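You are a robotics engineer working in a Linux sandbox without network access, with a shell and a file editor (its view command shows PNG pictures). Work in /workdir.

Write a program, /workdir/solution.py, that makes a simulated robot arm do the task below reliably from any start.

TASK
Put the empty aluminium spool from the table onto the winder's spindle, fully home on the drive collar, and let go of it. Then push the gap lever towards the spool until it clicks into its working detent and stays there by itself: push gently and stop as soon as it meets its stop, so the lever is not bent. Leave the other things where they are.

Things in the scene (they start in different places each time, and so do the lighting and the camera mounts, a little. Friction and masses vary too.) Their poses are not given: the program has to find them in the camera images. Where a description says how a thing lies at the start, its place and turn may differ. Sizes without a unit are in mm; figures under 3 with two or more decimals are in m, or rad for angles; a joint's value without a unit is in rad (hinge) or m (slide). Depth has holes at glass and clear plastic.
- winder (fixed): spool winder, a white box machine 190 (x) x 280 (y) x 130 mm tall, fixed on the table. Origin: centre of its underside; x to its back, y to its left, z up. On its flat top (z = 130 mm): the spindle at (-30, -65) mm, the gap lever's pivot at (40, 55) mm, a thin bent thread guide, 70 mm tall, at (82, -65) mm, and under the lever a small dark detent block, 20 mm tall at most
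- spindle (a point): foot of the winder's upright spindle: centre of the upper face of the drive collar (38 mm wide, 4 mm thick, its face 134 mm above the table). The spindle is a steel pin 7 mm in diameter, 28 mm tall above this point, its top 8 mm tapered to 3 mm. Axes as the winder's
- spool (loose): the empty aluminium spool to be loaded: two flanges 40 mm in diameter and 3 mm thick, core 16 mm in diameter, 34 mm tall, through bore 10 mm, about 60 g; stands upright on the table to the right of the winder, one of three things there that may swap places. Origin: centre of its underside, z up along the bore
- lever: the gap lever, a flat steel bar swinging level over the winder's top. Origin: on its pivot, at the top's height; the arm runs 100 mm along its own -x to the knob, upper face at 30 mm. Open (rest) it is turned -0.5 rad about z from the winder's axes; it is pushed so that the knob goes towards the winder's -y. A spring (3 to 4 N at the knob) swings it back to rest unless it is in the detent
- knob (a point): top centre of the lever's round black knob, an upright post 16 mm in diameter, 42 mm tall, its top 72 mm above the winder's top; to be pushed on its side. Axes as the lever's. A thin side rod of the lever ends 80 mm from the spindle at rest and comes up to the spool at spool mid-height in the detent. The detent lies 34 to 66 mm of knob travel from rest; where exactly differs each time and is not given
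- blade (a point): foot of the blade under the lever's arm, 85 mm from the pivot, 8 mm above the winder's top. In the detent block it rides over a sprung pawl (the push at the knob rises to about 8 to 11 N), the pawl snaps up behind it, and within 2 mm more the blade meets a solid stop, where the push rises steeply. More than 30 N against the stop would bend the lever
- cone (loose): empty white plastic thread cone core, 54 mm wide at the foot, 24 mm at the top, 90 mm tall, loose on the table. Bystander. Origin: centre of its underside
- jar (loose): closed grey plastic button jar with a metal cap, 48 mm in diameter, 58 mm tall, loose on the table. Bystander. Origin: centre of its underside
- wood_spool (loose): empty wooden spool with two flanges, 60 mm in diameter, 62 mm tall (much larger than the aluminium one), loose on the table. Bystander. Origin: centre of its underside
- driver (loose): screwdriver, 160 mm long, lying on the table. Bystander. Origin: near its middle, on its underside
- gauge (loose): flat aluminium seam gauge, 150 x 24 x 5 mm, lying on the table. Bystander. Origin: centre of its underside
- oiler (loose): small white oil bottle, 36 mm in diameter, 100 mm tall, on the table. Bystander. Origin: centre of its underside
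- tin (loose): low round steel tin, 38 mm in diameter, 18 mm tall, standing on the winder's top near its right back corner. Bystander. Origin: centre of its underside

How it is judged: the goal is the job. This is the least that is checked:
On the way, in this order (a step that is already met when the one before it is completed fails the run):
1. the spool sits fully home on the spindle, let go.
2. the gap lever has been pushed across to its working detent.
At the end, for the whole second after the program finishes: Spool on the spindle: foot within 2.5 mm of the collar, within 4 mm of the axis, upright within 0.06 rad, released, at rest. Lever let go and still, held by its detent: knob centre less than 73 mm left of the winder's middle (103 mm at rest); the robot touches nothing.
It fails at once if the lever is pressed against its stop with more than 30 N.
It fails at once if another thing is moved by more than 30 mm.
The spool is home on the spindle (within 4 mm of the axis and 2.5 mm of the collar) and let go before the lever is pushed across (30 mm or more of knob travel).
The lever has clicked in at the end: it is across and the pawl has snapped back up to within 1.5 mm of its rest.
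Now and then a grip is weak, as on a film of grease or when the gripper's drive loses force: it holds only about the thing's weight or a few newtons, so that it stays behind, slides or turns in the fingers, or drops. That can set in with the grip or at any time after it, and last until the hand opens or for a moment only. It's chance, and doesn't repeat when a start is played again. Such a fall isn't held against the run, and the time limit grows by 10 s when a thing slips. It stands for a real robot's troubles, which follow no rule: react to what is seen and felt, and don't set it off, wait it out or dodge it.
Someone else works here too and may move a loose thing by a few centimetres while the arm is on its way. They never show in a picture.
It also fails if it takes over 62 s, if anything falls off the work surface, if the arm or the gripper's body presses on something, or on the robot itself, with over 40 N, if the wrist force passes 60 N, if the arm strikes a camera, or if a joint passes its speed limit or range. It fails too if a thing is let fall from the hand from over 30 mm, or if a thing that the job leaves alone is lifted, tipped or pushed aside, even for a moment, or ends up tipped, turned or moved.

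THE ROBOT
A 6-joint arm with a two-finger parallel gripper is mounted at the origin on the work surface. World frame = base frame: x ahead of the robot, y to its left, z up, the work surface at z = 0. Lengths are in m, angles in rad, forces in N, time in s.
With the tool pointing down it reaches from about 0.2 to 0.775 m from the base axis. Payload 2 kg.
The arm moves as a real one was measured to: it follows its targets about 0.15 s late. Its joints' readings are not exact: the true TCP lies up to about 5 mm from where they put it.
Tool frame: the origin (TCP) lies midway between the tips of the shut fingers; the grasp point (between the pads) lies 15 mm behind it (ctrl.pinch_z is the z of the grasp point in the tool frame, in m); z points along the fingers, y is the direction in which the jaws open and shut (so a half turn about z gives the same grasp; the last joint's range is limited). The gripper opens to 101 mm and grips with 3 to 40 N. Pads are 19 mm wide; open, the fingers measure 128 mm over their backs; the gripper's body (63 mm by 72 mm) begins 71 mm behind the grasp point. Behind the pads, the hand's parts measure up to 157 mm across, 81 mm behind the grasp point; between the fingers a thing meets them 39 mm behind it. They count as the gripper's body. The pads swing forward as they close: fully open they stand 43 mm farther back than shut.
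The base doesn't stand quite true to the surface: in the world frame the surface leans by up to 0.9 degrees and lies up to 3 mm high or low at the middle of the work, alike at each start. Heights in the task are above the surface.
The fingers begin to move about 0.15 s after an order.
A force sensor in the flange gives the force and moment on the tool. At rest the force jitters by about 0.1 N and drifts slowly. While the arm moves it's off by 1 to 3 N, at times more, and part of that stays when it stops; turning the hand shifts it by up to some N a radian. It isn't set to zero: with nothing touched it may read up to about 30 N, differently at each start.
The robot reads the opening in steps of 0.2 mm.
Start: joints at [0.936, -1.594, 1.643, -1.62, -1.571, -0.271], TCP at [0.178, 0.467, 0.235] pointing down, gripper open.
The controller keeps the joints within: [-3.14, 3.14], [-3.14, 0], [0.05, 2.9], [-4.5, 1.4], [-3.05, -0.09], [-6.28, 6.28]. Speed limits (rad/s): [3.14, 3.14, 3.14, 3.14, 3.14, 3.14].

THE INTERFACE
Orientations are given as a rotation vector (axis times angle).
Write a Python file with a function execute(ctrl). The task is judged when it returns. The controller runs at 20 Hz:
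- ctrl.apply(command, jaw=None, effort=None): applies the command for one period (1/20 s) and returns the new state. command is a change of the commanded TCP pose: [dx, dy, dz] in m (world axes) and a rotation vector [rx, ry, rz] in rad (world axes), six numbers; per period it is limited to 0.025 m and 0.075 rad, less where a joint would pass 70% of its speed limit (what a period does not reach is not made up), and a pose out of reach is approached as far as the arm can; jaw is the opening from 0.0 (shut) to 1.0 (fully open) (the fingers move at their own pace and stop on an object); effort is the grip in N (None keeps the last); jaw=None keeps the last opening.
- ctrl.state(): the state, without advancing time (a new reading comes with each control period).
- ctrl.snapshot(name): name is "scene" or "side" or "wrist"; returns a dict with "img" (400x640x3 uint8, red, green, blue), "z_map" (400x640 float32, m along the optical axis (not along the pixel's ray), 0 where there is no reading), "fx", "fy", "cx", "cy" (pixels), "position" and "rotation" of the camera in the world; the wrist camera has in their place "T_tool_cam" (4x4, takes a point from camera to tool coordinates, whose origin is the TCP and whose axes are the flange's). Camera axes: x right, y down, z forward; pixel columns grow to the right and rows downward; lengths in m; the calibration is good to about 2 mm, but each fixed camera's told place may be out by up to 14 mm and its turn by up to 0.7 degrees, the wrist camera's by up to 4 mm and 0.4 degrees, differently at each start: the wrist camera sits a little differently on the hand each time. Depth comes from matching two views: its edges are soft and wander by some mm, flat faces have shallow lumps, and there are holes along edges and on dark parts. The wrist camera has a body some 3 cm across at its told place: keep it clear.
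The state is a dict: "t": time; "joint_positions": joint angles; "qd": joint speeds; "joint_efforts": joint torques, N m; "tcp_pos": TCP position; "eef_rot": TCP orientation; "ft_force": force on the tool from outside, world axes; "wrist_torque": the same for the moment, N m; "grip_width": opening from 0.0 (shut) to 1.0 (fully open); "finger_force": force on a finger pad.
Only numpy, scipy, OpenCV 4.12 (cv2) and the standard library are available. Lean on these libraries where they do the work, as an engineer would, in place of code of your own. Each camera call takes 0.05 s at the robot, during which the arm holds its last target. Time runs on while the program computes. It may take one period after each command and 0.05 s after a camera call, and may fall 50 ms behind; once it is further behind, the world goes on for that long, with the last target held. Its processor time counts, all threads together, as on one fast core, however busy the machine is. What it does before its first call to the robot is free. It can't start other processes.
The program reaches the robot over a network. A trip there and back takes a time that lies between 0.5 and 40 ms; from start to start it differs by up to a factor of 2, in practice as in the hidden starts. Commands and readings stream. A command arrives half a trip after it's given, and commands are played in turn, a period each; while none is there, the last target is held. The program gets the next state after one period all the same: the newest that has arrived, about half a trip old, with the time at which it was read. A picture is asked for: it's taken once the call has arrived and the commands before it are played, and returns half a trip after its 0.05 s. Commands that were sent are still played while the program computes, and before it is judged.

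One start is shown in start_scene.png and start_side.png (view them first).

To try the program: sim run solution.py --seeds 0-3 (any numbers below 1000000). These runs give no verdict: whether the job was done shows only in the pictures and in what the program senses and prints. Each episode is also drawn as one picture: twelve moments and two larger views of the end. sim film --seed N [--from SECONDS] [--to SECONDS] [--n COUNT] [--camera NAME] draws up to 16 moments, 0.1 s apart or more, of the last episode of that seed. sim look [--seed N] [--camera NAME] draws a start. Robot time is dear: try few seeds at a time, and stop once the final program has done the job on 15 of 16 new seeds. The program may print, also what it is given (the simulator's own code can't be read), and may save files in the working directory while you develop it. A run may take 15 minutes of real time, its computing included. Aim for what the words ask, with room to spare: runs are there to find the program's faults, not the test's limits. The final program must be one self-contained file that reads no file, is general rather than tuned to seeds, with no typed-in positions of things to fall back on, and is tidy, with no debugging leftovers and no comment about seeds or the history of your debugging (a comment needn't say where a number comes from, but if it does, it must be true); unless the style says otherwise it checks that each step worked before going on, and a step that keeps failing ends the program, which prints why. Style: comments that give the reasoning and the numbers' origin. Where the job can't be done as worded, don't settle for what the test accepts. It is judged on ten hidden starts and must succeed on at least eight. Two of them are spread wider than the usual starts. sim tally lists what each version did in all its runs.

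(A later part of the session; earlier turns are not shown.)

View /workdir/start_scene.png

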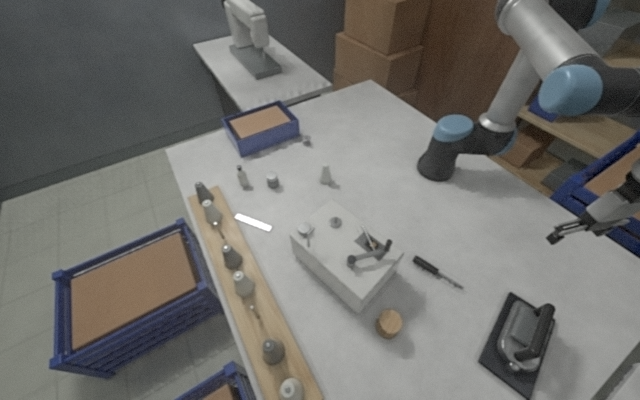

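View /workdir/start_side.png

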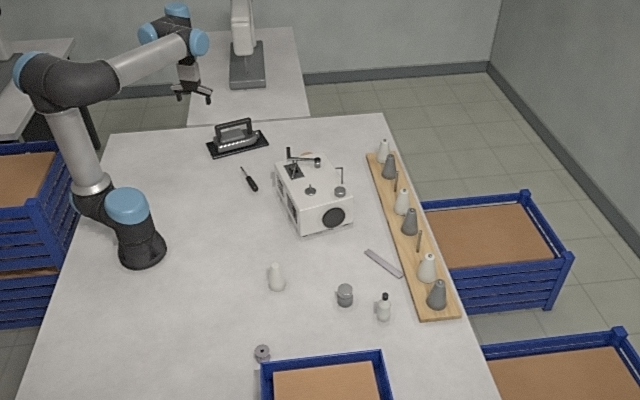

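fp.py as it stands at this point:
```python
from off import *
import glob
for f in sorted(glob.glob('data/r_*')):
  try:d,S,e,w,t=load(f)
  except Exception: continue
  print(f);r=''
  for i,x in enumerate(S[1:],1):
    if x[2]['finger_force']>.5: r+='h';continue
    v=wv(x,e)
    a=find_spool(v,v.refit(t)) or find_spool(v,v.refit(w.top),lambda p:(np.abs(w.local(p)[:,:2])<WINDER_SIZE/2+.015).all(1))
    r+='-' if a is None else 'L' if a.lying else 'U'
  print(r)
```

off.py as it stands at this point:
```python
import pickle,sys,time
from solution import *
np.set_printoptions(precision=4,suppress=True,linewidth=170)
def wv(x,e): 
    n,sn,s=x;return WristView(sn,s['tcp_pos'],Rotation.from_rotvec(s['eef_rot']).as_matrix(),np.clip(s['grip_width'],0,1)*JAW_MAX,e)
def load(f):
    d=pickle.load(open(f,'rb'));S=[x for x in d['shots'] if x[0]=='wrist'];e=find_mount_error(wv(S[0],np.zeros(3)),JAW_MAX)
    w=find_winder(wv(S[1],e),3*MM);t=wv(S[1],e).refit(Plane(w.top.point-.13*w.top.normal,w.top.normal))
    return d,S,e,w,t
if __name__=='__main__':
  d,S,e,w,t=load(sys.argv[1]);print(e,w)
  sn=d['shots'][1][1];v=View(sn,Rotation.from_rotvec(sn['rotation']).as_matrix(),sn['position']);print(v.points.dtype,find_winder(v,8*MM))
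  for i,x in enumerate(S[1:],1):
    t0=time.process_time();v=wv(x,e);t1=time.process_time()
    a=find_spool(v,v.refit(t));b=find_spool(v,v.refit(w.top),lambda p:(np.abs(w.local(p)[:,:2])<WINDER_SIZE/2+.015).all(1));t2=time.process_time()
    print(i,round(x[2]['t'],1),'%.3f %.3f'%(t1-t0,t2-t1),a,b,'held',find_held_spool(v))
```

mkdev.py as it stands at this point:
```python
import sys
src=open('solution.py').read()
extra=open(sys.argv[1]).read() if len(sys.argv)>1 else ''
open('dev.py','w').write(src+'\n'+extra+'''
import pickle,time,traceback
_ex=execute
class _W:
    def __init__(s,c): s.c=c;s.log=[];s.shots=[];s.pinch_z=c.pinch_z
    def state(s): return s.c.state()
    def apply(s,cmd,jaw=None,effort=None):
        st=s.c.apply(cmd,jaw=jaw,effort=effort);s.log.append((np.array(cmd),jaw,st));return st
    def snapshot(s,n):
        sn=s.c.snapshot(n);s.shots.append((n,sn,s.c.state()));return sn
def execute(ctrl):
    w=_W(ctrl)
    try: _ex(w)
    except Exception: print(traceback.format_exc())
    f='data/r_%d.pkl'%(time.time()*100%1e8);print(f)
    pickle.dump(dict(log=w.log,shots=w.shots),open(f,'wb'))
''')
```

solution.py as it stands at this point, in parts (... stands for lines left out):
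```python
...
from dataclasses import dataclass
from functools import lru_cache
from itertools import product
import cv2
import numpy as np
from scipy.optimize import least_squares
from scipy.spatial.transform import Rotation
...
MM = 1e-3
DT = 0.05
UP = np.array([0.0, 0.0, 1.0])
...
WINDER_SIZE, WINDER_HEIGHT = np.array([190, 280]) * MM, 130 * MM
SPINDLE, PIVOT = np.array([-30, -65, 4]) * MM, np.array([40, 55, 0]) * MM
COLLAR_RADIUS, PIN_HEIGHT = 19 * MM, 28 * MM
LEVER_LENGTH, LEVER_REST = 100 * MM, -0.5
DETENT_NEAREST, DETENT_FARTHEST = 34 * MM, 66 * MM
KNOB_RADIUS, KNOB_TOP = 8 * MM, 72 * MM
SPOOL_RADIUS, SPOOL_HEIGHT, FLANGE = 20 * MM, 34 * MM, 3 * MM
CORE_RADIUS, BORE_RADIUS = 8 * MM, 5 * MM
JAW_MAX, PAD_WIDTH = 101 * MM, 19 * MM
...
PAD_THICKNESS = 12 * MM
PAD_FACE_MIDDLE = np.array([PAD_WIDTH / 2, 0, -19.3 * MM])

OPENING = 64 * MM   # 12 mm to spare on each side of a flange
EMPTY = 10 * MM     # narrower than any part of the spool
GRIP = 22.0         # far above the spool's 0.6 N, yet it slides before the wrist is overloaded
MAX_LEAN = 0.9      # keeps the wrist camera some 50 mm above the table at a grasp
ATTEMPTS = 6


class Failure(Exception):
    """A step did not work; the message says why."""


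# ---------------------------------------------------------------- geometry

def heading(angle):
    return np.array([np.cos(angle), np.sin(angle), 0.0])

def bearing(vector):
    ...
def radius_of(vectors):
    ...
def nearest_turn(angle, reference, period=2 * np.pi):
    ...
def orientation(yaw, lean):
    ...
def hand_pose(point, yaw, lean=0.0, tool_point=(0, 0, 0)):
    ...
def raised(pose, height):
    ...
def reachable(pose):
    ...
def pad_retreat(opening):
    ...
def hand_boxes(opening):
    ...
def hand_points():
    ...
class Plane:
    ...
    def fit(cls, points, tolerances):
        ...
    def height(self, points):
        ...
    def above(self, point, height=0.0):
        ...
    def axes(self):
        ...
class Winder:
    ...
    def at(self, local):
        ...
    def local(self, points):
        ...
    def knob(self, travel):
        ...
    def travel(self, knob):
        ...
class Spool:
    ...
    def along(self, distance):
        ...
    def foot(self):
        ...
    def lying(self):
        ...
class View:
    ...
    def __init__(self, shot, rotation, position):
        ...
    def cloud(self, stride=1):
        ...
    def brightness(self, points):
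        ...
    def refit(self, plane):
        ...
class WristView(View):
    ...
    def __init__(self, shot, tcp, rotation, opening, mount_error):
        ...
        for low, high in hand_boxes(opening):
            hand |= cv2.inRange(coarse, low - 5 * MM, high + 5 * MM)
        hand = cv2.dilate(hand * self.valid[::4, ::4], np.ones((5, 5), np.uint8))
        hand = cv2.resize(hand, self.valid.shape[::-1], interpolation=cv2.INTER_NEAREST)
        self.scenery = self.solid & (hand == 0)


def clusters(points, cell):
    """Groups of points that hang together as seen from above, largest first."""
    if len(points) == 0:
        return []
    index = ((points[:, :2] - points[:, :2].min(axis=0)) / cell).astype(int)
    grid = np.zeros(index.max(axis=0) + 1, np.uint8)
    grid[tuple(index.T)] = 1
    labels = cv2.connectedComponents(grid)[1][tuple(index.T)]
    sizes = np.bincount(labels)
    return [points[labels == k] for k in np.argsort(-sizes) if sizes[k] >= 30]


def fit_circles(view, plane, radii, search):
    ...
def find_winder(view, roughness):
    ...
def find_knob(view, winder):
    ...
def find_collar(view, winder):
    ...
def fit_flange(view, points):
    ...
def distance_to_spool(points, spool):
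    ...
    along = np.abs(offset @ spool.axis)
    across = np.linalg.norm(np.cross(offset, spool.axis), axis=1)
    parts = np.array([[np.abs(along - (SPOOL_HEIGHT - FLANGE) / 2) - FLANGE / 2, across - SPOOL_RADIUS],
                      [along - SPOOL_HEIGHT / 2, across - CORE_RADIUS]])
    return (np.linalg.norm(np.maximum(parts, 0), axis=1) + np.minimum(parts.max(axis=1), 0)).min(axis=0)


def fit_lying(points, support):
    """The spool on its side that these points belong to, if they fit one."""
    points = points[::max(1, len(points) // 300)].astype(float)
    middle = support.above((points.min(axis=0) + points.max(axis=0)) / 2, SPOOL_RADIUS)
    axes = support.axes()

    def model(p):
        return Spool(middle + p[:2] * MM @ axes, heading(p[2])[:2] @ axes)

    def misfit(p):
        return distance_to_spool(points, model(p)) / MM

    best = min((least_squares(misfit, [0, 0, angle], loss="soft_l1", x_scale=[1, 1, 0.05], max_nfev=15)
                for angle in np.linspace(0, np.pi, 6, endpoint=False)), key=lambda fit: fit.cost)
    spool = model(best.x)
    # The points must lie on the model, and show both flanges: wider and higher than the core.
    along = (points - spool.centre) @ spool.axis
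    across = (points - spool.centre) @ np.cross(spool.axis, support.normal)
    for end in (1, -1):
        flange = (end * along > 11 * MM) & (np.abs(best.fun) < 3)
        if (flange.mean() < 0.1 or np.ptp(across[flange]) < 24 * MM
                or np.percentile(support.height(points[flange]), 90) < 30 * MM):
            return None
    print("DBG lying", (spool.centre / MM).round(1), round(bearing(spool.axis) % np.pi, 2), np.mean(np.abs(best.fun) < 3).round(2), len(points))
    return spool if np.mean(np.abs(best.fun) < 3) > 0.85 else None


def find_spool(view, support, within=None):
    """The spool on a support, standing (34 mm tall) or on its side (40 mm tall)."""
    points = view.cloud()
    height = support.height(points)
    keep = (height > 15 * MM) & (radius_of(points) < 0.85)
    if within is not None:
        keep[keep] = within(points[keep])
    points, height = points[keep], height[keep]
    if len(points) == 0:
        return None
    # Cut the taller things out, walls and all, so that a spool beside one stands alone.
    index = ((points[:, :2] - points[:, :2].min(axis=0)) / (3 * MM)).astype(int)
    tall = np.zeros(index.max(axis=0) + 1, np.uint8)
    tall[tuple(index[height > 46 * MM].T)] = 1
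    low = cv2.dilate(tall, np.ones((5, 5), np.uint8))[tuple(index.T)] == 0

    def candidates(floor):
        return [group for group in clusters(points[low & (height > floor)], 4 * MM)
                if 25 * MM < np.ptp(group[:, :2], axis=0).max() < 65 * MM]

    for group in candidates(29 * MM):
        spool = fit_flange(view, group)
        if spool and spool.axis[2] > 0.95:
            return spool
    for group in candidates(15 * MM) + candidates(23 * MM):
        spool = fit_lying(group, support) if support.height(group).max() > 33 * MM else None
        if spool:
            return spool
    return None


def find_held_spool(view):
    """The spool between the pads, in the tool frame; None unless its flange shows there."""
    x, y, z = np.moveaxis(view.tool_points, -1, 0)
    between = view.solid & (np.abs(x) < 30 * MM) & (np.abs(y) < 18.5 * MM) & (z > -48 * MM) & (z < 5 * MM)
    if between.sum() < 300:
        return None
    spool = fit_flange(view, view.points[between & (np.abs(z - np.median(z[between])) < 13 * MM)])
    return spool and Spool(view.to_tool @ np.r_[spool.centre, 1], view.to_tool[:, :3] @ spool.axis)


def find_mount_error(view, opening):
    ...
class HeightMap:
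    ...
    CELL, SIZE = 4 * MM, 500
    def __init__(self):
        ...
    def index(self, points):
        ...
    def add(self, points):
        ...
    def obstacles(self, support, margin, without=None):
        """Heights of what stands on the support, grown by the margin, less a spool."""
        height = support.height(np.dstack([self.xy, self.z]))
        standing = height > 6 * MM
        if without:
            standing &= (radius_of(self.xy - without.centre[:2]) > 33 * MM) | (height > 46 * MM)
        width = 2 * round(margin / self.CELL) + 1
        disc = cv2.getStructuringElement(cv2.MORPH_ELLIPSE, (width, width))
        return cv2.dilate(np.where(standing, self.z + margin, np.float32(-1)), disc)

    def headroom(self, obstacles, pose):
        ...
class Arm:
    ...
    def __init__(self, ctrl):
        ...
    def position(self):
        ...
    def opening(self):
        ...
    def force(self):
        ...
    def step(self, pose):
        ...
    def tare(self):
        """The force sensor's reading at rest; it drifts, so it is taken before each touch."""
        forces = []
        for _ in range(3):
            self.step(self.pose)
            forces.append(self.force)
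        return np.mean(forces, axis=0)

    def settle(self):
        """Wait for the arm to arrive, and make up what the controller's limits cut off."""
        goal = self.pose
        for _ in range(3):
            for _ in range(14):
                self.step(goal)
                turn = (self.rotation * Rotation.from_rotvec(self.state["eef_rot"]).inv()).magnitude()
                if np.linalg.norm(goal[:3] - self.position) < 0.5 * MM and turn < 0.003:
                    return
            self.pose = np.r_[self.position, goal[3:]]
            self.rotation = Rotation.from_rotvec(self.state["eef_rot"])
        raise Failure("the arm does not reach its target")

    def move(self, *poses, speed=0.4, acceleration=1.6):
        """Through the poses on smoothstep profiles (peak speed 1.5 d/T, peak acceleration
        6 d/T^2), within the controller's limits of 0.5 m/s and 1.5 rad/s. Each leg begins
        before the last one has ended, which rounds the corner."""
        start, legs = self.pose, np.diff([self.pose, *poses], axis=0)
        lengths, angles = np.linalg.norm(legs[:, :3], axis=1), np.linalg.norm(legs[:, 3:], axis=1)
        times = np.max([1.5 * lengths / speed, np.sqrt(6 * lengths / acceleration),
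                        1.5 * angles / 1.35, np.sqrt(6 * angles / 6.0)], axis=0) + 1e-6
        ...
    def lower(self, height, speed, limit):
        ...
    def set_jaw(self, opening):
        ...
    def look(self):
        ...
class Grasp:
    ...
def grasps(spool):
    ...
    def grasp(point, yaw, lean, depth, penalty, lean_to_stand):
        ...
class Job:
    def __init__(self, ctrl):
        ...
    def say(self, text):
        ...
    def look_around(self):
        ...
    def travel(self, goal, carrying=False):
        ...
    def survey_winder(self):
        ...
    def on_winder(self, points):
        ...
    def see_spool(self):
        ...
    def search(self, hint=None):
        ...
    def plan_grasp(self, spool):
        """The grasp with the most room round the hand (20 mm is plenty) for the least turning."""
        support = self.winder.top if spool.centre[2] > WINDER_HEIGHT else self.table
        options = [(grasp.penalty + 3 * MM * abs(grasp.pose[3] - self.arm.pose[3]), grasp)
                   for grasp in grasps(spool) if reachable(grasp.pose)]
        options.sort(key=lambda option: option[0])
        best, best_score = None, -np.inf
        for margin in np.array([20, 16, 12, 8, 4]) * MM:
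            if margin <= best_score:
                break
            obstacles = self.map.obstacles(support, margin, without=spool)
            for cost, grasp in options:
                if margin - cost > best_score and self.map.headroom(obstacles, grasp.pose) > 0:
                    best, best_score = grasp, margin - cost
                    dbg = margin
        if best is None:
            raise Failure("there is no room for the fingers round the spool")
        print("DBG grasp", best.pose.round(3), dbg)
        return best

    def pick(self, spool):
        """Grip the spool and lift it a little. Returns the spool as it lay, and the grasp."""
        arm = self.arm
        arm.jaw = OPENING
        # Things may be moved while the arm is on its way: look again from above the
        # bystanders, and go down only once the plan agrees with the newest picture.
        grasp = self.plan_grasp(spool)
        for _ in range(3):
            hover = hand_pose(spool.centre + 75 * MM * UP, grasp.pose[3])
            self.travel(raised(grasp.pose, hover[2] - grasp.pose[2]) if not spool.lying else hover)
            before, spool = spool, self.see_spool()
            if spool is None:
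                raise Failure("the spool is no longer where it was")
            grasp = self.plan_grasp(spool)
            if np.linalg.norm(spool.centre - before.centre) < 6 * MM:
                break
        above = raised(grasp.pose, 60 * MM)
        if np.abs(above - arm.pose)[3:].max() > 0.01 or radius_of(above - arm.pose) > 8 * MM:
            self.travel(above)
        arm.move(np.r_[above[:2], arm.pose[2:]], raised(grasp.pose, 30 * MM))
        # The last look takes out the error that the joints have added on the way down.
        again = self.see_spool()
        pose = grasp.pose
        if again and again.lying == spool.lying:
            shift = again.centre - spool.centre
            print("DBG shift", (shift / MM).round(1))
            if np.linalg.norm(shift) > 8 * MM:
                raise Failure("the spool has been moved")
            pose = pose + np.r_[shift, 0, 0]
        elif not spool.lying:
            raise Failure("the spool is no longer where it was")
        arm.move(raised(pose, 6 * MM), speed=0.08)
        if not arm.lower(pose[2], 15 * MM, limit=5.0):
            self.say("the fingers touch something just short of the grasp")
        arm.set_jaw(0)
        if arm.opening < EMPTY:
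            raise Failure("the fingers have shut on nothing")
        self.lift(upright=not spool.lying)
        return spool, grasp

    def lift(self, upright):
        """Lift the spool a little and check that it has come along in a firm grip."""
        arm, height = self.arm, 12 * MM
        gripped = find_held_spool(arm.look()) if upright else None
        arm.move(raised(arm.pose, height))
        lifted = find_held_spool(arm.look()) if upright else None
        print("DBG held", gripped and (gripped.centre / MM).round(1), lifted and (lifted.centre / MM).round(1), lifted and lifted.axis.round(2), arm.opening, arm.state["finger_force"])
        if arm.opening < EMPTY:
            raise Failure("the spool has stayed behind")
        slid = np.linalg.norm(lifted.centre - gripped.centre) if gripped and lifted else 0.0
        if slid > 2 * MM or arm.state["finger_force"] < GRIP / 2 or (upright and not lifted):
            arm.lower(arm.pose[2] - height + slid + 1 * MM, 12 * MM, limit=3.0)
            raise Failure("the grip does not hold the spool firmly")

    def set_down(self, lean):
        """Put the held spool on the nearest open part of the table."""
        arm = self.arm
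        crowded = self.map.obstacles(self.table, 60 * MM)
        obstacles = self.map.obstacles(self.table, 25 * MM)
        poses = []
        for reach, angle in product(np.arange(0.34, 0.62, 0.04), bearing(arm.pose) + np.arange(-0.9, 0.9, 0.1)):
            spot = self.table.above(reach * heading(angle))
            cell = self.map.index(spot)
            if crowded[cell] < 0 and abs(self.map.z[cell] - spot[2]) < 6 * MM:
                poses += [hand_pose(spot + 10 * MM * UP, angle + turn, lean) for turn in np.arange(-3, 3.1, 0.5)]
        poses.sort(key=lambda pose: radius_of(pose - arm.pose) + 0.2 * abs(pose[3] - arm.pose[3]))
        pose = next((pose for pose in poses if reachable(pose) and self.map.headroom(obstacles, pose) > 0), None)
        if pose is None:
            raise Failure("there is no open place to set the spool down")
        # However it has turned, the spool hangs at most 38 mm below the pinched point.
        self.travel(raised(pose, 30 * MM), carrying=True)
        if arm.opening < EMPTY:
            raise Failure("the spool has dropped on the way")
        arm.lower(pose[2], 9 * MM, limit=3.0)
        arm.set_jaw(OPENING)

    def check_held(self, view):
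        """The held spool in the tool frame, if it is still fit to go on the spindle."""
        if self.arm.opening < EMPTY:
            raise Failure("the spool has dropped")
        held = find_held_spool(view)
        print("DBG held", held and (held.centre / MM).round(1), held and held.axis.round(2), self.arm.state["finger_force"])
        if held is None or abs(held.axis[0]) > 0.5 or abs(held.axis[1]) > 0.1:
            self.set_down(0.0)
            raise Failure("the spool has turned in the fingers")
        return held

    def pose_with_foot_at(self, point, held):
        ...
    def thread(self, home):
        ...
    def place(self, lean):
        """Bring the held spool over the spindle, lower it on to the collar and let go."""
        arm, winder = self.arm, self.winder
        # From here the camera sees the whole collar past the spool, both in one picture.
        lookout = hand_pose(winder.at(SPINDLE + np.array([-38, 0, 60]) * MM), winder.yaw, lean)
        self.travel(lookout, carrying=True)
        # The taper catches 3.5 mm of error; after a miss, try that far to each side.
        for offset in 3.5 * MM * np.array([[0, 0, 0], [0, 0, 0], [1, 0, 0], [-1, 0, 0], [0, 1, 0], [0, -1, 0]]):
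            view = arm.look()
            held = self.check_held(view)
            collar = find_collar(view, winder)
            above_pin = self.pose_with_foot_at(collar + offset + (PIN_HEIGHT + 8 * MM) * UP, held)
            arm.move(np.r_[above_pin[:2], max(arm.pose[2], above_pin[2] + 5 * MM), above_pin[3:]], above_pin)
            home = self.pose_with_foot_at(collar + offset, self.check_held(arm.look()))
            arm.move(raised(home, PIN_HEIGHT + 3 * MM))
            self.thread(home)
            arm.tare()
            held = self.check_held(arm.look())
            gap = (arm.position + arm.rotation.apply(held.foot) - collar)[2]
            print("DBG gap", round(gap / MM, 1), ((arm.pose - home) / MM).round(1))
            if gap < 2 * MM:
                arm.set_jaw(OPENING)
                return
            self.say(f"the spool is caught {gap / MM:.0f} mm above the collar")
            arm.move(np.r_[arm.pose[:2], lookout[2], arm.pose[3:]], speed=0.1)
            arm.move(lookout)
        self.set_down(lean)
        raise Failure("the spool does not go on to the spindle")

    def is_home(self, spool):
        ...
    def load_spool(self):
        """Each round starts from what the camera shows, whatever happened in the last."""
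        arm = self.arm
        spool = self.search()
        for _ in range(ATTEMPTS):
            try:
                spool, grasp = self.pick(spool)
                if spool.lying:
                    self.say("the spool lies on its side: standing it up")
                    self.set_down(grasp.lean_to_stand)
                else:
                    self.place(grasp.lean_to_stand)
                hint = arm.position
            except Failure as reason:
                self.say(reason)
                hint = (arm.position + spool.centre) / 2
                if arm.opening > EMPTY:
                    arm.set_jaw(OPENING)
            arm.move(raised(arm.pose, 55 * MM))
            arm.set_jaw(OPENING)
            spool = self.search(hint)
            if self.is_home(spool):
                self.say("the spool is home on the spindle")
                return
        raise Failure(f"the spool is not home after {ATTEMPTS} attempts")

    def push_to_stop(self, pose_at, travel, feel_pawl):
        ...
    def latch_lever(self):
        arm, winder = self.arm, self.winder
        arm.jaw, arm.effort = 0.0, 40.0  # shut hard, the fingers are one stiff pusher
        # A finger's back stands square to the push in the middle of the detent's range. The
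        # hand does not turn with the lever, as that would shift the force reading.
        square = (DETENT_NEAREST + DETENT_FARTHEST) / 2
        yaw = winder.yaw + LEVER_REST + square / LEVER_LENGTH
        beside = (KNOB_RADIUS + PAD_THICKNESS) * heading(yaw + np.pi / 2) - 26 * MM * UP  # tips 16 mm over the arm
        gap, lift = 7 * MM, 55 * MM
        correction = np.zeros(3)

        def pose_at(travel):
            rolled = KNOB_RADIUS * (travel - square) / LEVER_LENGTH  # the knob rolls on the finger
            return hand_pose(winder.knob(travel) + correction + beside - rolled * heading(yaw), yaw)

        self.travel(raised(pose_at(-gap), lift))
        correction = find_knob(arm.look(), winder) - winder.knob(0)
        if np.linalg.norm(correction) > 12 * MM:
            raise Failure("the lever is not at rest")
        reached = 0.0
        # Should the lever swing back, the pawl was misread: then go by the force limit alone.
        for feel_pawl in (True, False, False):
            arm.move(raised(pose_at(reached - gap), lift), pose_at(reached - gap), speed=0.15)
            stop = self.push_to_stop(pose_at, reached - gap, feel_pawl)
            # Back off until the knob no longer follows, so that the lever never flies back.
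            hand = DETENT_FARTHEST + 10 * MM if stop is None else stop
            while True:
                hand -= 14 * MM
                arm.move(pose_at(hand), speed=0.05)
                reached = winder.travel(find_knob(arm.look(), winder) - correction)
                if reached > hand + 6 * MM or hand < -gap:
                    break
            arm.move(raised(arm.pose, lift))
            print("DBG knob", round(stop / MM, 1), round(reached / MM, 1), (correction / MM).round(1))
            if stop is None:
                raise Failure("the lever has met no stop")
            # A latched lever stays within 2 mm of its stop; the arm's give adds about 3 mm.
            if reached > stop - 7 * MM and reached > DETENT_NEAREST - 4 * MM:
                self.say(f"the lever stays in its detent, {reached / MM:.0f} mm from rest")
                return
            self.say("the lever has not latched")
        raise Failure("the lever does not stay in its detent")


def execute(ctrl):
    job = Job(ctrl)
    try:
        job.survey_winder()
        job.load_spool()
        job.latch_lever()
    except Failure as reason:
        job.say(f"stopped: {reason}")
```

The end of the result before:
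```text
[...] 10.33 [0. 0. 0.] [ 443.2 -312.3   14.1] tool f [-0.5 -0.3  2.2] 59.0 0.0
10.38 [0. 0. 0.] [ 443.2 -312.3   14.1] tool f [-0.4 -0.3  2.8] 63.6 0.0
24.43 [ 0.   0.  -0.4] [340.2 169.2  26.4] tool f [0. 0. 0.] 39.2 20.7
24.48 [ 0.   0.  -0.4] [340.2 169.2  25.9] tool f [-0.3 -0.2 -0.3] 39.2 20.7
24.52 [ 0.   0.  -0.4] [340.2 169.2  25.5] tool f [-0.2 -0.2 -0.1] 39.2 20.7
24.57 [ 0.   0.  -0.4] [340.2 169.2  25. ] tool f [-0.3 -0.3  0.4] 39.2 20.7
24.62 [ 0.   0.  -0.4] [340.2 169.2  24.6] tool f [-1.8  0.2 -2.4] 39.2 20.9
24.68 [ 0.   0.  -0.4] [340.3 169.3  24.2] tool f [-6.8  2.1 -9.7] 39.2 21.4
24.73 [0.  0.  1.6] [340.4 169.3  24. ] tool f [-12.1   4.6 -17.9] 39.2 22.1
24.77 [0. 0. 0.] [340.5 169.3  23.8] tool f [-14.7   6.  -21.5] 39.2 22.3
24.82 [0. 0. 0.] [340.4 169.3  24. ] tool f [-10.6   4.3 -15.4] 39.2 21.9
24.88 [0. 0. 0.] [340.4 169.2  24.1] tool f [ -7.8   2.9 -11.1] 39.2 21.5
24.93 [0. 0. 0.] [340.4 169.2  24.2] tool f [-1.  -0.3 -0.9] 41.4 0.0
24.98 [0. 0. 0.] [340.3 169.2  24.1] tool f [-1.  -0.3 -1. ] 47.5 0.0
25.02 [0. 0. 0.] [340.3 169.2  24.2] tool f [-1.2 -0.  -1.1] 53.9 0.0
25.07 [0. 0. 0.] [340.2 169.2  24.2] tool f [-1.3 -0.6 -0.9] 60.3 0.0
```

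```bash
cd /workdir; grep -B1 "10.0 s" out.txt; python3 - <<'E'
s=open('solution.py').read()
def rep(a,b,n=1):
    global s
    assert s.count(a)>=1,a
    s=s.replace(a,b)
rep('''    """A step did not work; the message says why."""
''','''    """The job cannot go on; the message says why."""


class Setback(Exception):
    """A step with the spool did not work, and the hand can safely open and try again."""
''')
for m in ["there is no room for the fingers round the spool","the spool is no longer where it was","the spool has been moved","the fingers have shut on nothing","the spool has stayed behind","the grip does not hold the spool firmly","the spool has dropped on the way","the spool has dropped","the spool has turned in the fingers","the spool does not go on to the spindle"]:
    rep('Failure("%s")'%m,'Setback("%s")'%m)
rep('''            except Failure as reason:
                self.say(reason)''','''            except Setback as reason:
                self.say(reason)''')
rep("slid + 1 * MM, 12 * MM, limit=3.0)","slid + 1 * MM, 8 * MM, limit=3.0)")
rep("arm.lower(pose[2], 9 * MM, limit=3.0)","arm.lower(pose[2], 8 * MM, limit=3.0)")
a=s.index('    def settle');b=s.index('    def move(')
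s=s[:a]+'''    def settle(self):
        """Wait for the arm to arrive, and make up what the controller's limits cut off."""
        goal = self.pose
        for _ in range(3):
            for _ in range(14):
                self.step(goal)
                rotation = Rotation.from_rotvec(self.state["eef_rot"])
                distance, angle = np.linalg.norm(goal[:3] - self.position), (self.rotation * rotation.inv()).magnitude()
                if distance < 0.5 * MM and angle < 0.003:
                    return
            if distance < 2 * MM and angle < 0.01:  # no more than the arm gives under a light load
                return
            self.pose, self.rotation = np.r_[self.position, goal[3:]], rotation
        raise Failure("the arm does not reach its target")

'''+s[b:]
rep('''def clusters(points, cell):''','''def clusters(points, cell, least=30):''')
rep("if sizes[k] >= 30]","if sizes[k] >= least]")
a=s.index('def fit_lying');b=s.index('def find_spool')
s=s[:a]+'''def fit_lying(rim, points, support):
    """The spool on its side that has this rim as the top of a flange, if the points fit one."""
    middle = support.above(rim.mean(axis=0), SPOOL_RADIUS)
    points = points[radius_of(points - middle) < 42 * MM]
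    points = points[::max(1, len(points) // 300)].astype(float)
    angle = bearing(np.linalg.eigh(np.cov(rim[:, :2].T))[1][:, 0])  # across the rim

    def model(p):
        return Spool(middle + p[:3] * MM, heading(p[3]) * np.cos(p[4]) + UP * np.sin(p[4]))

    def misfit(p):
        return distance_to_spool(points, model(p)) / MM

    # The other flange lies to one side or the other. One end may rest on something low.
    bounds = np.array([[-30, -30, -2, angle - 0.7, -0.25], [30, 30, 6, angle + 0.7, 0.25]])
    best = min((least_squares(misfit, np.r_[side * 15 * heading(angle), angle, 0], bounds=bounds, loss="cauchy",
                              x_scale=[1, 1, 1, 0.05, 0.05], max_nfev=15) for side in (1, -1)),
               key=lambda fit: fit.cost)
    spool, fits = model(best.x), np.abs(best.fun) < 2.5
    # Both flanges must show, wider and higher than the core, and little else between them.
    along = (points - spool.centre) @ spool.axis
    across = (points - spool.centre) @ np.cross(spool.axis, UP)
    inside = (np.abs(along) < SPOOL_HEIGHT / 2 + 3 * MM) & (np.abs(across) < SPOOL_RADIUS + 3 * MM)
    for end in (1, -1):
        flange = fits & (end * along > 11 * MM)
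        if (flange.sum() < max(8, 0.1 * inside.sum()) or np.ptp(across[flange]) < 24 * MM
                or np.percentile(support.height(points[flange]), 90) < 30 * MM):
            return None
    print("DBG lying", (spool.centre / MM).round(1), round(bearing(spool.axis) % np.pi, 2), best.x.round(2)[[2, 4]], fits[inside].mean().round(2), len(points))
    return spool if fits[inside].mean() > 0.85 else None


'''+s[b:]
a=s.index('    low = cv2.dilate(tall');b=s.index('def find_held_spool')
s=s[:a]+'''    low = cv2.dilate(tall, np.ones((5, 5), np.uint8))[tuple(index.T)] == 0
    points, height = points[low], height[low]
    for disc in clusters(points[height > 29 * MM], 4 * MM):
        spool = fit_flange(view, disc) if np.ptp(disc[:, :2], axis=0).max() < 65 * MM else None
        if spool and spool.axis[2] > 0.95:
            return spool
    for rim in clusters(points[height > 32 * MM], 3 * MM, least=8):
        spool = fit_lying(rim, points, support) if 12 * MM < np.ptp(rim[:, :2], axis=0).max() < 45 * MM else None
        if spool:
            return spool
    return None


'''+s[b:]
rep("tall[tuple(index[height > 46 * MM].T)]","tall[tuple(index[height > SPOOL_CEILING].T)]")
rep("| (height > 46 * MM)","| (height > SPOOL_CEILING)")
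rep("ATTEMPTS = 6\n","SPOOL_CEILING = 48 * MM  # no part of the spool gets this high, even lying on the collar\nATTEMPTS = 6\n")
rep('''        job.latch_lever()
''','''        job.latch_lever()
        job.confirm_spool()
''')
rep('''        raise Failure("the lever does not stay in its detent")
''','''        raise Failure("the lever does not stay in its detent")

    def confirm_spool(self):
        """The lever's rod has come up to the spool: see that it has not upset it."""
        if not self.is_home(self.search(self.winder.at(SPINDLE))):
            raise Failure("the spool is no longer home")
        self.say("done")
''')
open('solution.py','w').write(s)
E
OMP_NUM_THREADS=1 python3 fp.py
cat > t.py <<'E'
from off import *
d,S,e,w,t=load('data/r_21494789.pkl')
for x in S:
    if 8<x[2]['t']<9.2: print(x[2]['t'],find_held_spool(wv(x,e)))
E
python3 t.py
```

```text
    DBG held [  0.6  -0.4 -10.4] [  0.7  -0.3 -10.4] [-0.01 -0.   -1.  ] 0.03887297619047619 5.520559045689879
     10.0 s  the grip does not hold the spool firmly
data/r_21412119.pkl
UUUhhhhhUUU
data/r_21419117.pkl
UUUhhhhhhUUUUU
data/r_21452249.pkl
UUUUhhhhhUUU
data/r_21452419.pkl
UUUUhhhhhUUU
data/r_21452450.pkl
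UUUUUhhhhhUUU
data/r_21453766.pkl
UUUUUhhUUUhhhhhUUU
data/r_21459876.pkl
UUUUhh
data/r_21471421.pkl
DBG lying [ 379.3 -238.3   20.5] 0.53 [-0.87  0.  ] 1.0 350
DBG lying [ 379.5 -238.2   18.5] 0.6 [-0.82 -0.  ] 0.99 324
UUUUhh-LLUUUhhUUUhhhhhU
data/r_21477872.pkl
UUUUUhhhhhUUU
data/r_21477939.pkl
UUUUhhhhhUUU
data/r_21478282.pkl
-UUUhhhhhUUU
data/r_21478364.pkl
-UUUhhhhhUUU
data/r_21481116.pkl
UUUUUhhhhhUUU
data/r_21481265.pkl
-UUUhhhhhUUU
data/r_21488347.pkl
-UUUhhUUUUhhhhhUUU
data/r_21493175.pkl
UUUUUhh--UUUhhhhhUUU
data/r_21493247.pkl
-UUUUhhUUUUhhhhhUUU
data/r_21494461.pkl
DBG lying [ 337.8 -265.9   21.1] 1.67 [-0.14  0.01] 0.95 373
DBG lying [ 340.3 -263.6   19.9] 1.7 [-0.84 -0.  ] 0.99 360
DBG lying [ 339.5 -267.    23.7] 1.68 [1.83 0.01] 0.98 302
-UUUhh-LLLUUUhhhhhUUU
data/r_21494789.pkl
DBG lying [502.3  20.1 150.9] 1.24 [-1.04  0.01] 1.0 306
DBG lying [503.5  19.4 150.9] 1.27 [-0.67 -0.02] 1.0 341
DBG lying [503.9  20.4 148.7] 1.26 [-1.04  0.  ] 1.0 309
UUUUhhUUUhh-LLLUUUhhhhhUUU
data/r_21497962.pkl
DBG lying [451.5 110.7 149.1] 1.67 [-1.06  0.03] 1.0 324
DBG lying [452.5 108.8 148.8] 1.61 [-1.07  0.03] 0.99 345
DBG lying [453.4 111.6 149.1] 1.71 [-0.47  0.01] 1.0 308
-UUUhh-LLLUUUhhhhhUUU
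8.4 Spool(centre=array([ 0.0006, -0.0004, -0.0104]), axis=array([-0.0176, -0.0029, -0.9998]))
8.9833 Spool(centre=array([ 0.0007, -0.0003, -0.0104]), axis=array([-0.0134, -0.0007, -0.9999]))
```

```bash
cd /workdir; sed -i 's/max_nfev=15/max_nfev=25/' solution.py; cp solution.py sol_dbg.py; sed -i '/print("DBG/d;/dbg = margin/d' solution.py; python3 mkdev.py x3.py; sim run dev.py --seeds 19,20; sed -n '/^class Grasp/,$p' solution.py
```

```text
seed 19: ran (53.78 s, 0.97 s of it while the program computed)
  peaks (forces smoothed over 0.04 s; joint_speed as a share of its limit): {'wrist_N': 11.42, 'joint_speed': 0.46}
  printed:
     11.5 s  --- drop 0.06
     12.4 s  the spool has dropped
     20.4 s  the spool lies on its side: standing it up
     40.8 s  the spool is home on the spindle
     52.2 s  the lever stays in its detent, 43 mm from rest
     52.3 s  done
    data/r_21511854.pkl
seed 20: ran (41.82 s, 0.57 s of it while the program computed)
  peaks (forces smoothed over 0.04 s; joint_speed as a share of its limit): {'wrist_N': 10.5, 'joint_speed': 0.27}; upsets: ['spool was moved 26 mm at 4.7 s']
  printed:
     11.8 s  --- drop 0.09
     12.8 s  the spool has dropped
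     27.5 s  the spool is home on the spindle
     40.3 s  the lever stays in its detent, 61 mm from rest
     40.4 s  done
    data/r_21510793.pkl
seed 19 drawn, picture: /workdir/pics/film_31_19.png
seed 20 drawn, picture: /workdir/pics/film_31_20.png
2 run
class Grasp:
    pose: np.ndarray
    penalty: float       # in metres of clearance that a plainer grasp is worth
    lean_to_stand: float  # the hand's lean for setting the spool down


def grasps(spool):
    """Ways to hold the spool. The pads (30 mm) do not span both flanges, so they pinch one."""
    def grasp(point, yaw, lean, depth, penalty, lean_to_stand):
        pinch = [0, 0, -depth - pad_retreat(2 * SPOOL_RADIUS)]
        return Grasp(hand_pose(point, nearest_turn(yaw, bearing(point)), lean, pinch), penalty, lean_to_stand)

    to_flange = (SPOOL_HEIGHT - FLANGE) / 2
    if not spool.lying:
        # Deep, to leave room for sliding; leaning only to get away from a wall.
        for yaw, lean in product(np.radians(np.arange(0, 360, 15)), (0, -0.2, 0.2, -0.4, 0.4)):
            yield grasp(spool.along(to_flange), yaw, lean, 21 * MM, 40 * MM * abs(lean), lean)
        return
    # Shallow, since the axis is only 20 mm up. The hand leans over the pinched end and
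    # later swings a quarter turn to the other side. Some tilt may remain: the spool
    # rights itself from up to atan(20 / 17) = 50 degrees.
    for end, side, lean in product((1, -1), (1, -1), (0.8, 0.6, 0.4, 0.2)):
        yield grasp(spool.along(end * to_flange), bearing(end * side * spool.axis), side * lean, 10 * MM,
                    15 * MM * (0.8 - lean), side * max(lean - np.pi / 2, -MAX_LEAN))
    # Hemmed in, it is taken by its end faces and only brought into the open.
    for side, lean in product((1, -1), (0, -0.4, 0.4)):
        yield grasp(spool.centre + 4 * MM * UP, bearing(spool.axis) + side * np.pi / 2, lean, 12 * MM, 25 * MM, 0)


class Job:
    def __init__(self, ctrl):
        self.ctrl = ctrl
        self.arm = Arm(ctrl)
        self.map = HeightMap()
        self.table = Plane(np.zeros(3), UP)
        self.winder = None

    def say(self, text):
        print(f"{self.arm.state['t']:5.1f} s  {text}")

    def look_around(self):
        """A view with the hand empty, which also goes into the map."""
        view = self.arm.look()
        self.map.add(view.cloud(2))
        return view

    def travel(self, goal, carrying=False):
        """Up, across and down, 25 mm clear of all that was seen on the way. A carried
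        spool hangs lower than the fingers and is moved more gently."""
        start = self.arm.pose
        obstacles = self.map.obstacles(self.table, 25 * MM)
        cruise = max(pose[2] - self.map.headroom(obstacles, pose) for pose in np.linspace(start, goal, 25))
        cruise += 25 * MM if carrying else 15 * MM
        corners = [raised(pose, max(0, cruise - pose[2])) for pose in (start, goal)]
        self.arm.move(*corners, goal, **(dict(speed=0.3, acceleration=1.2) if carrying else {}))

    def survey_winder(self):
        arm = self.arm
        arm.mount_error = find_mount_error(arm.look(), arm.opening)
        for name in ("scene", "side"):
            shot = self.ctrl.snapshot(name)
            view = View(shot, Rotation.from_rotvec(shot["rotation"]).as_matrix(), shot["position"])
            rough = find_winder(view, 8 * MM)
            if rough:
                break
        else:
            raise Failure("the fixed cameras do not show the winder")
        points = view.cloud()
        self.map.add(points[points[:, 2] > 40 * MM])  # lower things drown in this camera's error
        for height in (0.29, 0.35):  # from here the whole top shows beyond the open fingers
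            arm.move(hand_pose(np.r_[rough.top.point[:2], height], rough.yaw))
            view = self.look_around()
            self.winder = find_winder(view, 3 * MM)
            if self.winder:
                break
        else:
            raise Failure("the wrist camera does not show the winder")
        top = self.winder.top
        self.table = view.refit(Plane(top.point - WINDER_HEIGHT * top.normal, top.normal))
        find_knob(view, self.winder)  # confirms which way round the winder stands

    def on_winder(self, points):
        return (np.abs(self.winder.local(points)[..., :2]) < WINDER_SIZE / 2 + 15 * MM).all(axis=-1)

    def see_spool(self):
        view = self.look_around()
        return (find_spool(view, view.refit(self.table))
                or find_spool(view, view.refit(self.winder.top), self.on_winder))

    def search(self, hint=None):
        """Look for the spool: at the hint, to the winder's right, then all round it."""
        middle = self.winder.top.point
        places = [middle + ahead * heading(bearing(middle)) + left * heading(bearing(middle) + np.pi / 2)
                  for ahead, left in ((-0.07, -0.3), (-0.22, -0.2), (0.15, -0.2), (0, 0), (-0.22, 0.1),
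                                      (0, 0.25), (0.18, 0))]
        if hint is not None:
            spool = self.see_spool()
            if spool:
                return spool
            places.insert(0, hint)
        for place in places:
            reach = np.clip(radius_of(place), 0.3, 0.7)
            self.travel(hand_pose(reach * heading(bearing(place)) + 0.26 * UP, bearing(place)))
            spool = self.see_spool()
            if spool:
                return spool
        raise Failure("the spool is not to be seen")

    def plan_grasp(self, spool):
        """The grasp with the most room round the hand (20 mm is plenty) for the least turning."""
        support = self.winder.top if spool.centre[2] > WINDER_HEIGHT else self.table
        options = [(grasp.penalty + 3 * MM * abs(grasp.pose[3] - self.arm.pose[3]), grasp)
                   for grasp in grasps(spool) if reachable(grasp.pose)]
        options.sort(key=lambda option: option[0])
        best, best_score = None, -np.inf
        for margin in np.array([20, 16, 12, 8, 4]) * MM:
            if margin <= best_score:
                break
            obstacles = self.map.obstacles(support, margin, without=spool)
            for cost, grasp in options:
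                if margin - cost > best_score and self.map.headroom(obstacles, grasp.pose) > 0:
                    best, best_score = grasp, margin - cost
        if best is None:
            raise Setback("there is no room for the fingers round the spool")
        return best

    def pick(self, spool):
        """Grip the spool and lift it a little. Returns the spool as it lay, and the grasp."""
        arm = self.arm
        arm.jaw = OPENING
        # Things may be moved while the arm is on its way: look again from above the
        # bystanders, and go down only once the plan agrees with the newest picture.
        grasp = self.plan_grasp(spool)
        for _ in range(3):
            hover = hand_pose(spool.centre + 75 * MM * UP, grasp.pose[3])
            self.travel(raised(grasp.pose, hover[2] - grasp.pose[2]) if not spool.lying else hover)
            before, spool = spool, self.see_spool()
            if spool is None:
                raise Setback("the spool is no longer where it was")
            grasp = self.plan_grasp(spool)
            if np.linalg.norm(spool.centre - before.centre) < 6 * MM:
                break
        above = raised(grasp.pose, 60 * MM)
        if np.abs(above - arm.pose)[3:].max() > 0.01 or radius_of(above - arm.pose) > 8 * MM:
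            self.travel(above)
        arm.move(np.r_[above[:2], arm.pose[2:]], raised(grasp.pose, 30 * MM))
        # The last look takes out the error that the joints have added on the way down.
        again = self.see_spool()
        pose = grasp.pose
        if again and again.lying == spool.lying:
            shift = again.centre - spool.centre
            if np.linalg.norm(shift) > 8 * MM:
                raise Setback("the spool has been moved")
            pose = pose + np.r_[shift, 0, 0]
        elif not spool.lying:
            raise Setback("the spool is no longer where it was")
        arm.move(raised(pose, 6 * MM), speed=0.08)
        if not arm.lower(pose[2], 15 * MM, limit=5.0):
            self.say("the fingers touch something just short of the grasp")
        arm.set_jaw(0)
        if arm.opening < EMPTY:
            raise Setback("the fingers have shut on nothing")
        self.lift(upright=not spool.lying)
        return spool, grasp

    def lift(self, upright):
        """Lift the spool a little and check that it has come along in a firm grip."""
        arm, height = self.arm, 12 * MM
        gripped = find_held_spool(arm.look()) if upright else None
        arm.move(raised(arm.pose, height))
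        lifted = find_held_spool(arm.look()) if upright else None
        if arm.opening < EMPTY:
            raise Setback("the spool has stayed behind")
        slid = np.linalg.norm(lifted.centre - gripped.centre) if gripped and lifted else 0.0
        if slid > 2 * MM or arm.state["finger_force"] < GRIP / 2 or (upright and not lifted):
            arm.lower(arm.pose[2] - height + slid + 1 * MM, 8 * MM, limit=3.0)
            raise Setback("the grip does not hold the spool firmly")

    def set_down(self, lean):
        """Put the held spool on the nearest open part of the table."""
        arm = self.arm
        crowded = self.map.obstacles(self.table, 60 * MM)
        obstacles = self.map.obstacles(self.table, 25 * MM)
        poses = []
        for reach, angle in product(np.arange(0.34, 0.62, 0.04), bearing(arm.pose) + np.arange(-0.9, 0.9, 0.1)):
            spot = self.table.above(reach * heading(angle))
            cell = self.map.index(spot)
            if crowded[cell] < 0 and abs(self.map.z[cell] - spot[2]) < 6 * MM:
                poses += [hand_pose(spot + 10 * MM * UP, angle + turn, lean) for turn in np.arange(-3, 3.1, 0.5)]
        poses.sort(key=lambda pose: radius_of(pose - arm.pose) + 0.2 * abs(pose[3] - arm.pose[3]))
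        pose = next((pose for pose in poses if reachable(pose) and self.map.headroom(obstacles, pose) > 0), None)
        if pose is None:
            raise Failure("there is no open place to set the spool down")
        # However it has turned, the spool hangs at most 38 mm below the pinched point.
        self.travel(raised(pose, 30 * MM), carrying=True)
        if arm.opening < EMPTY:
            raise Setback("the spool has dropped on the way")
        arm.lower(pose[2], 8 * MM, limit=3.0)
        arm.set_jaw(OPENING)

    def check_held(self, view):
        """The held spool in the tool frame, if it is still fit to go on the spindle."""
        if self.arm.opening < EMPTY:
            raise Setback("the spool has dropped")
        held = find_held_spool(view)
        if held is None or abs(held.axis[0]) > 0.5 or abs(held.axis[1]) > 0.1:
            self.set_down(0.0)
            raise Setback("the spool has turned in the fingers")
        return held

    def pose_with_foot_at(self, point, held):
        """The pose that stands the held spool square to the winder's top, its foot at the point."""
        yaw = self.winder.yaw
        lean = self.winder.top.normal @ heading(yaw) - np.arctan2(held.axis[0], -held.axis[2])
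        return hand_pose(point, yaw, lean, held.foot)

    def thread(self, home):
        """Sink on to the pin, giving way sideways to its taper, until something bears the spool.

        The arm is about 15 N/mm stiff downwards (measured on the collar) and stops some
        0.15 s late, so the speeds keep an unexpected touch near 30 N and the landing near 10 N.
        """
        arm = self.arm
        rest = arm.tare()
        blocked = 0
        while blocked < 8 and arm.opening > SPOOL_RADIUS and arm.pose[2] > home[2] - 4 * MM:
            force = arm.force - rest
            nearly_home = arm.pose[2] < home[2] + 2 * MM
            if force[2] > 3.0 and nearly_home:
                return
            blocked += force[2] > 3.0
            sideways = force[:2] - np.clip(force[:2], -2.5, 2.5)  # less is sensor noise
            speed = 0 if force[2] > 3.0 else 4 * MM if nearly_home else 12 * MM
            arm.step(arm.pose + np.r_[np.clip(0.02 * MM * sideways, -0.3 * MM, 0.3 * MM), -speed * DT, 0, 0])

    def place(self, lean):
        """Bring the held spool over the spindle, lower it on to the collar and let go."""
        arm, winder = self.arm, self.winder
        # From here the camera sees the whole collar past the spool, both in one picture.
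        lookout = hand_pose(winder.at(SPINDLE + np.array([-38, 0, 60]) * MM), winder.yaw, lean)
        self.travel(lookout, carrying=True)
        # The taper catches 3.5 mm of error; after a miss, try that far to each side.
        for offset in 3.5 * MM * np.array([[0, 0, 0], [0, 0, 0], [1, 0, 0], [-1, 0, 0], [0, 1, 0], [0, -1, 0]]):
            view = arm.look()
            held = self.check_held(view)
            collar = find_collar(view, winder)
            above_pin = self.pose_with_foot_at(collar + offset + (PIN_HEIGHT + 8 * MM) * UP, held)
            arm.move(np.r_[above_pin[:2], max(arm.pose[2], above_pin[2] + 5 * MM), above_pin[3:]], above_pin)
            home = self.pose_with_foot_at(collar + offset, self.check_held(arm.look()))
            arm.move(raised(home, PIN_HEIGHT + 3 * MM))
            self.thread(home)
            arm.tare()
            held = self.check_held(arm.look())
            gap = (arm.position + arm.rotation.apply(held.foot) - collar)[2]
            if gap < 2 * MM:
                arm.set_jaw(OPENING)
                return
            self.say(f"the spool is caught {gap / MM:.0f} mm above the collar")
            arm.move(np.r_[arm.pose[:2], lookout[2], arm.pose[3:]], speed=0.1)
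            arm.move(lookout)
        self.set_down(lean)
        raise Setback("the spool does not go on to the spindle")

    def is_home(self, spool):
        """At the collar's height and this near its axis, the spool can only be on the pin."""
        offset = spool.foot - self.winder.at(SPINDLE)
        return (radius_of(offset) < 8 * MM and abs(offset[2]) < 2.5 * MM
                and spool.axis @ self.winder.top.normal > np.cos(0.06))

    def load_spool(self):
        """Each round starts from what the camera shows, whatever happened in the last."""
        arm = self.arm
        spool = self.search()
        for _ in range(ATTEMPTS):
            try:
                spool, grasp = self.pick(spool)
                if spool.lying:
                    self.say("the spool lies on its side: standing it up")
                    self.set_down(grasp.lean_to_stand)
                else:
                    self.place(grasp.lean_to_stand)
                hint = arm.position
            except Setback as reason:
                self.say(reason)
                hint = (arm.position + spool.centre) / 2
                if arm.opening > EMPTY:
                    arm.set_jaw(OPENING)
            arm.move(raised(arm.pose, 55 * MM))
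            arm.set_jaw(OPENING)
            spool = self.search(hint)
            if self.is_home(spool):
                self.say("the spool is home on the spindle")
                return
        raise Failure(f"the spool is not home after {ATTEMPTS} attempts")

    def push_to_stop(self, pose_at, travel, feel_pawl):
        """Push the knob along its arc until the stop is felt; returns the travel there, or None.

        The push is the spring's 3 to 4 N, climbs to 8 to 11 N on the pawl's ramp, falls in
        two steps (on to the pawl, then off it), and only then climbs again, at the stop.
        There it grows by a measured 5 N/mm, so at 4 mm/s the arm's lag adds about 4 N.
        Only changes within a second are used for this, since the sensor drifts.
        """
        arm = self.arm
        rest = arm.tare()
        readings, pushes = [0.0, 0.0], []
        stage, crest = "spring", None
        while travel < DETENT_FARTHEST + 10 * MM:
            speed = {"spring": 11 * MM, "ramp": 6 * MM, "past crest": 4 * MM}[stage]
            travel += speed * DT
            arm.step(pose_at(travel))
            across_arm = heading(self.winder.yaw + LEVER_REST + travel / LEVER_LENGTH + np.pi / 2)
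            readings.append((arm.force - rest) @ across_arm)
            pushes = pushes[-19:] + [np.median(readings[-3:])]
            rise, fall = pushes[-1] - min(pushes), max(pushes) - pushes[-1]
            # No pawl takes this much. The pad reads about 0.45 of the push and does not drift.
            if readings[-1] > 16.0 or arm.state["finger_force"] > 7.5:
                return travel
            # The ramp begins a measured 18 mm before the detent.
            if stage == "spring" and travel > DETENT_NEAREST - 20 * MM and rise > 2.0:
                stage = "ramp"
            elif stage == "ramp" and fall > 2.2 and max(pushes) > 6.0:
                stage, crest = "past crest", travel
            elif stage == "past crest" and feel_pawl and rise > 4.0 and travel > crest + 2 * MM:
                return travel
        return None

    def latch_lever(self):
        arm, winder = self.arm, self.winder
        arm.jaw, arm.effort = 0.0, 40.0  # shut hard, the fingers are one stiff pusher
        # A finger's back stands square to the push in the middle of the detent's range. The
        # hand does not turn with the lever, as that would shift the force reading.
        square = (DETENT_NEAREST + DETENT_FARTHEST) / 2
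        yaw = winder.yaw + LEVER_REST + square / LEVER_LENGTH
        beside = (KNOB_RADIUS + PAD_THICKNESS) * heading(yaw + np.pi / 2) - 26 * MM * UP  # tips 16 mm over the arm
        gap, lift = 7 * MM, 55 * MM
        correction = np.zeros(3)

        def pose_at(travel):
            rolled = KNOB_RADIUS * (travel - square) / LEVER_LENGTH  # the knob rolls on the finger
            return hand_pose(winder.knob(travel) + correction + beside - rolled * heading(yaw), yaw)

        self.travel(raised(pose_at(-gap), lift))
        correction = find_knob(arm.look(), winder) - winder.knob(0)
        if np.linalg.norm(correction) > 12 * MM:
            raise Failure("the lever is not at rest")
        reached = 0.0
        # Should the lever swing back, the pawl was misread: then go by the force limit alone.
        for feel_pawl in (True, False, False):
            arm.move(raised(pose_at(reached - gap), lift), pose_at(reached - gap), speed=0.15)
            stop = self.push_to_stop(pose_at, reached - gap, feel_pawl)
            # Back off until the knob no longer follows, so that the lever never flies back.
            hand = DETENT_FARTHEST + 10 * MM if stop is None else stop
            while True:
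                hand -= 14 * MM
                arm.move(pose_at(hand), speed=0.05)
                reached = winder.travel(find_knob(arm.look(), winder) - correction)
                if reached > hand + 6 * MM or hand < -gap:
                    break
            arm.move(raised(arm.pose, lift))
            if stop is None:
                raise Failure("the lever has met no stop")
            # A latched lever stays within 2 mm of its stop; the arm's give adds about 3 mm.
            if reached > stop - 7 * MM and reached > DETENT_NEAREST - 4 * MM:
                self.say(f"the lever stays in its detent, {reached / MM:.0f} mm from rest")
                return
            self.say("the lever has not latched")
        raise Failure("the lever does not stay in its detent")

    def confirm_spool(self):
        """The lever's rod has come up to the spool: see that it has not upset it."""
        if not self.is_home(self.search(self.winder.at(SPINDLE))):
            raise Failure("the spool is no longer home")
        self.say("done")


def execute(ctrl):
    job = Job(ctrl)
    try:
        job.survey_winder()
        job.load_spool()
        job.latch_lever()
        job.confirm_spool()
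    except Failure as reason:
        job.say(f"stopped: {reason}")
```

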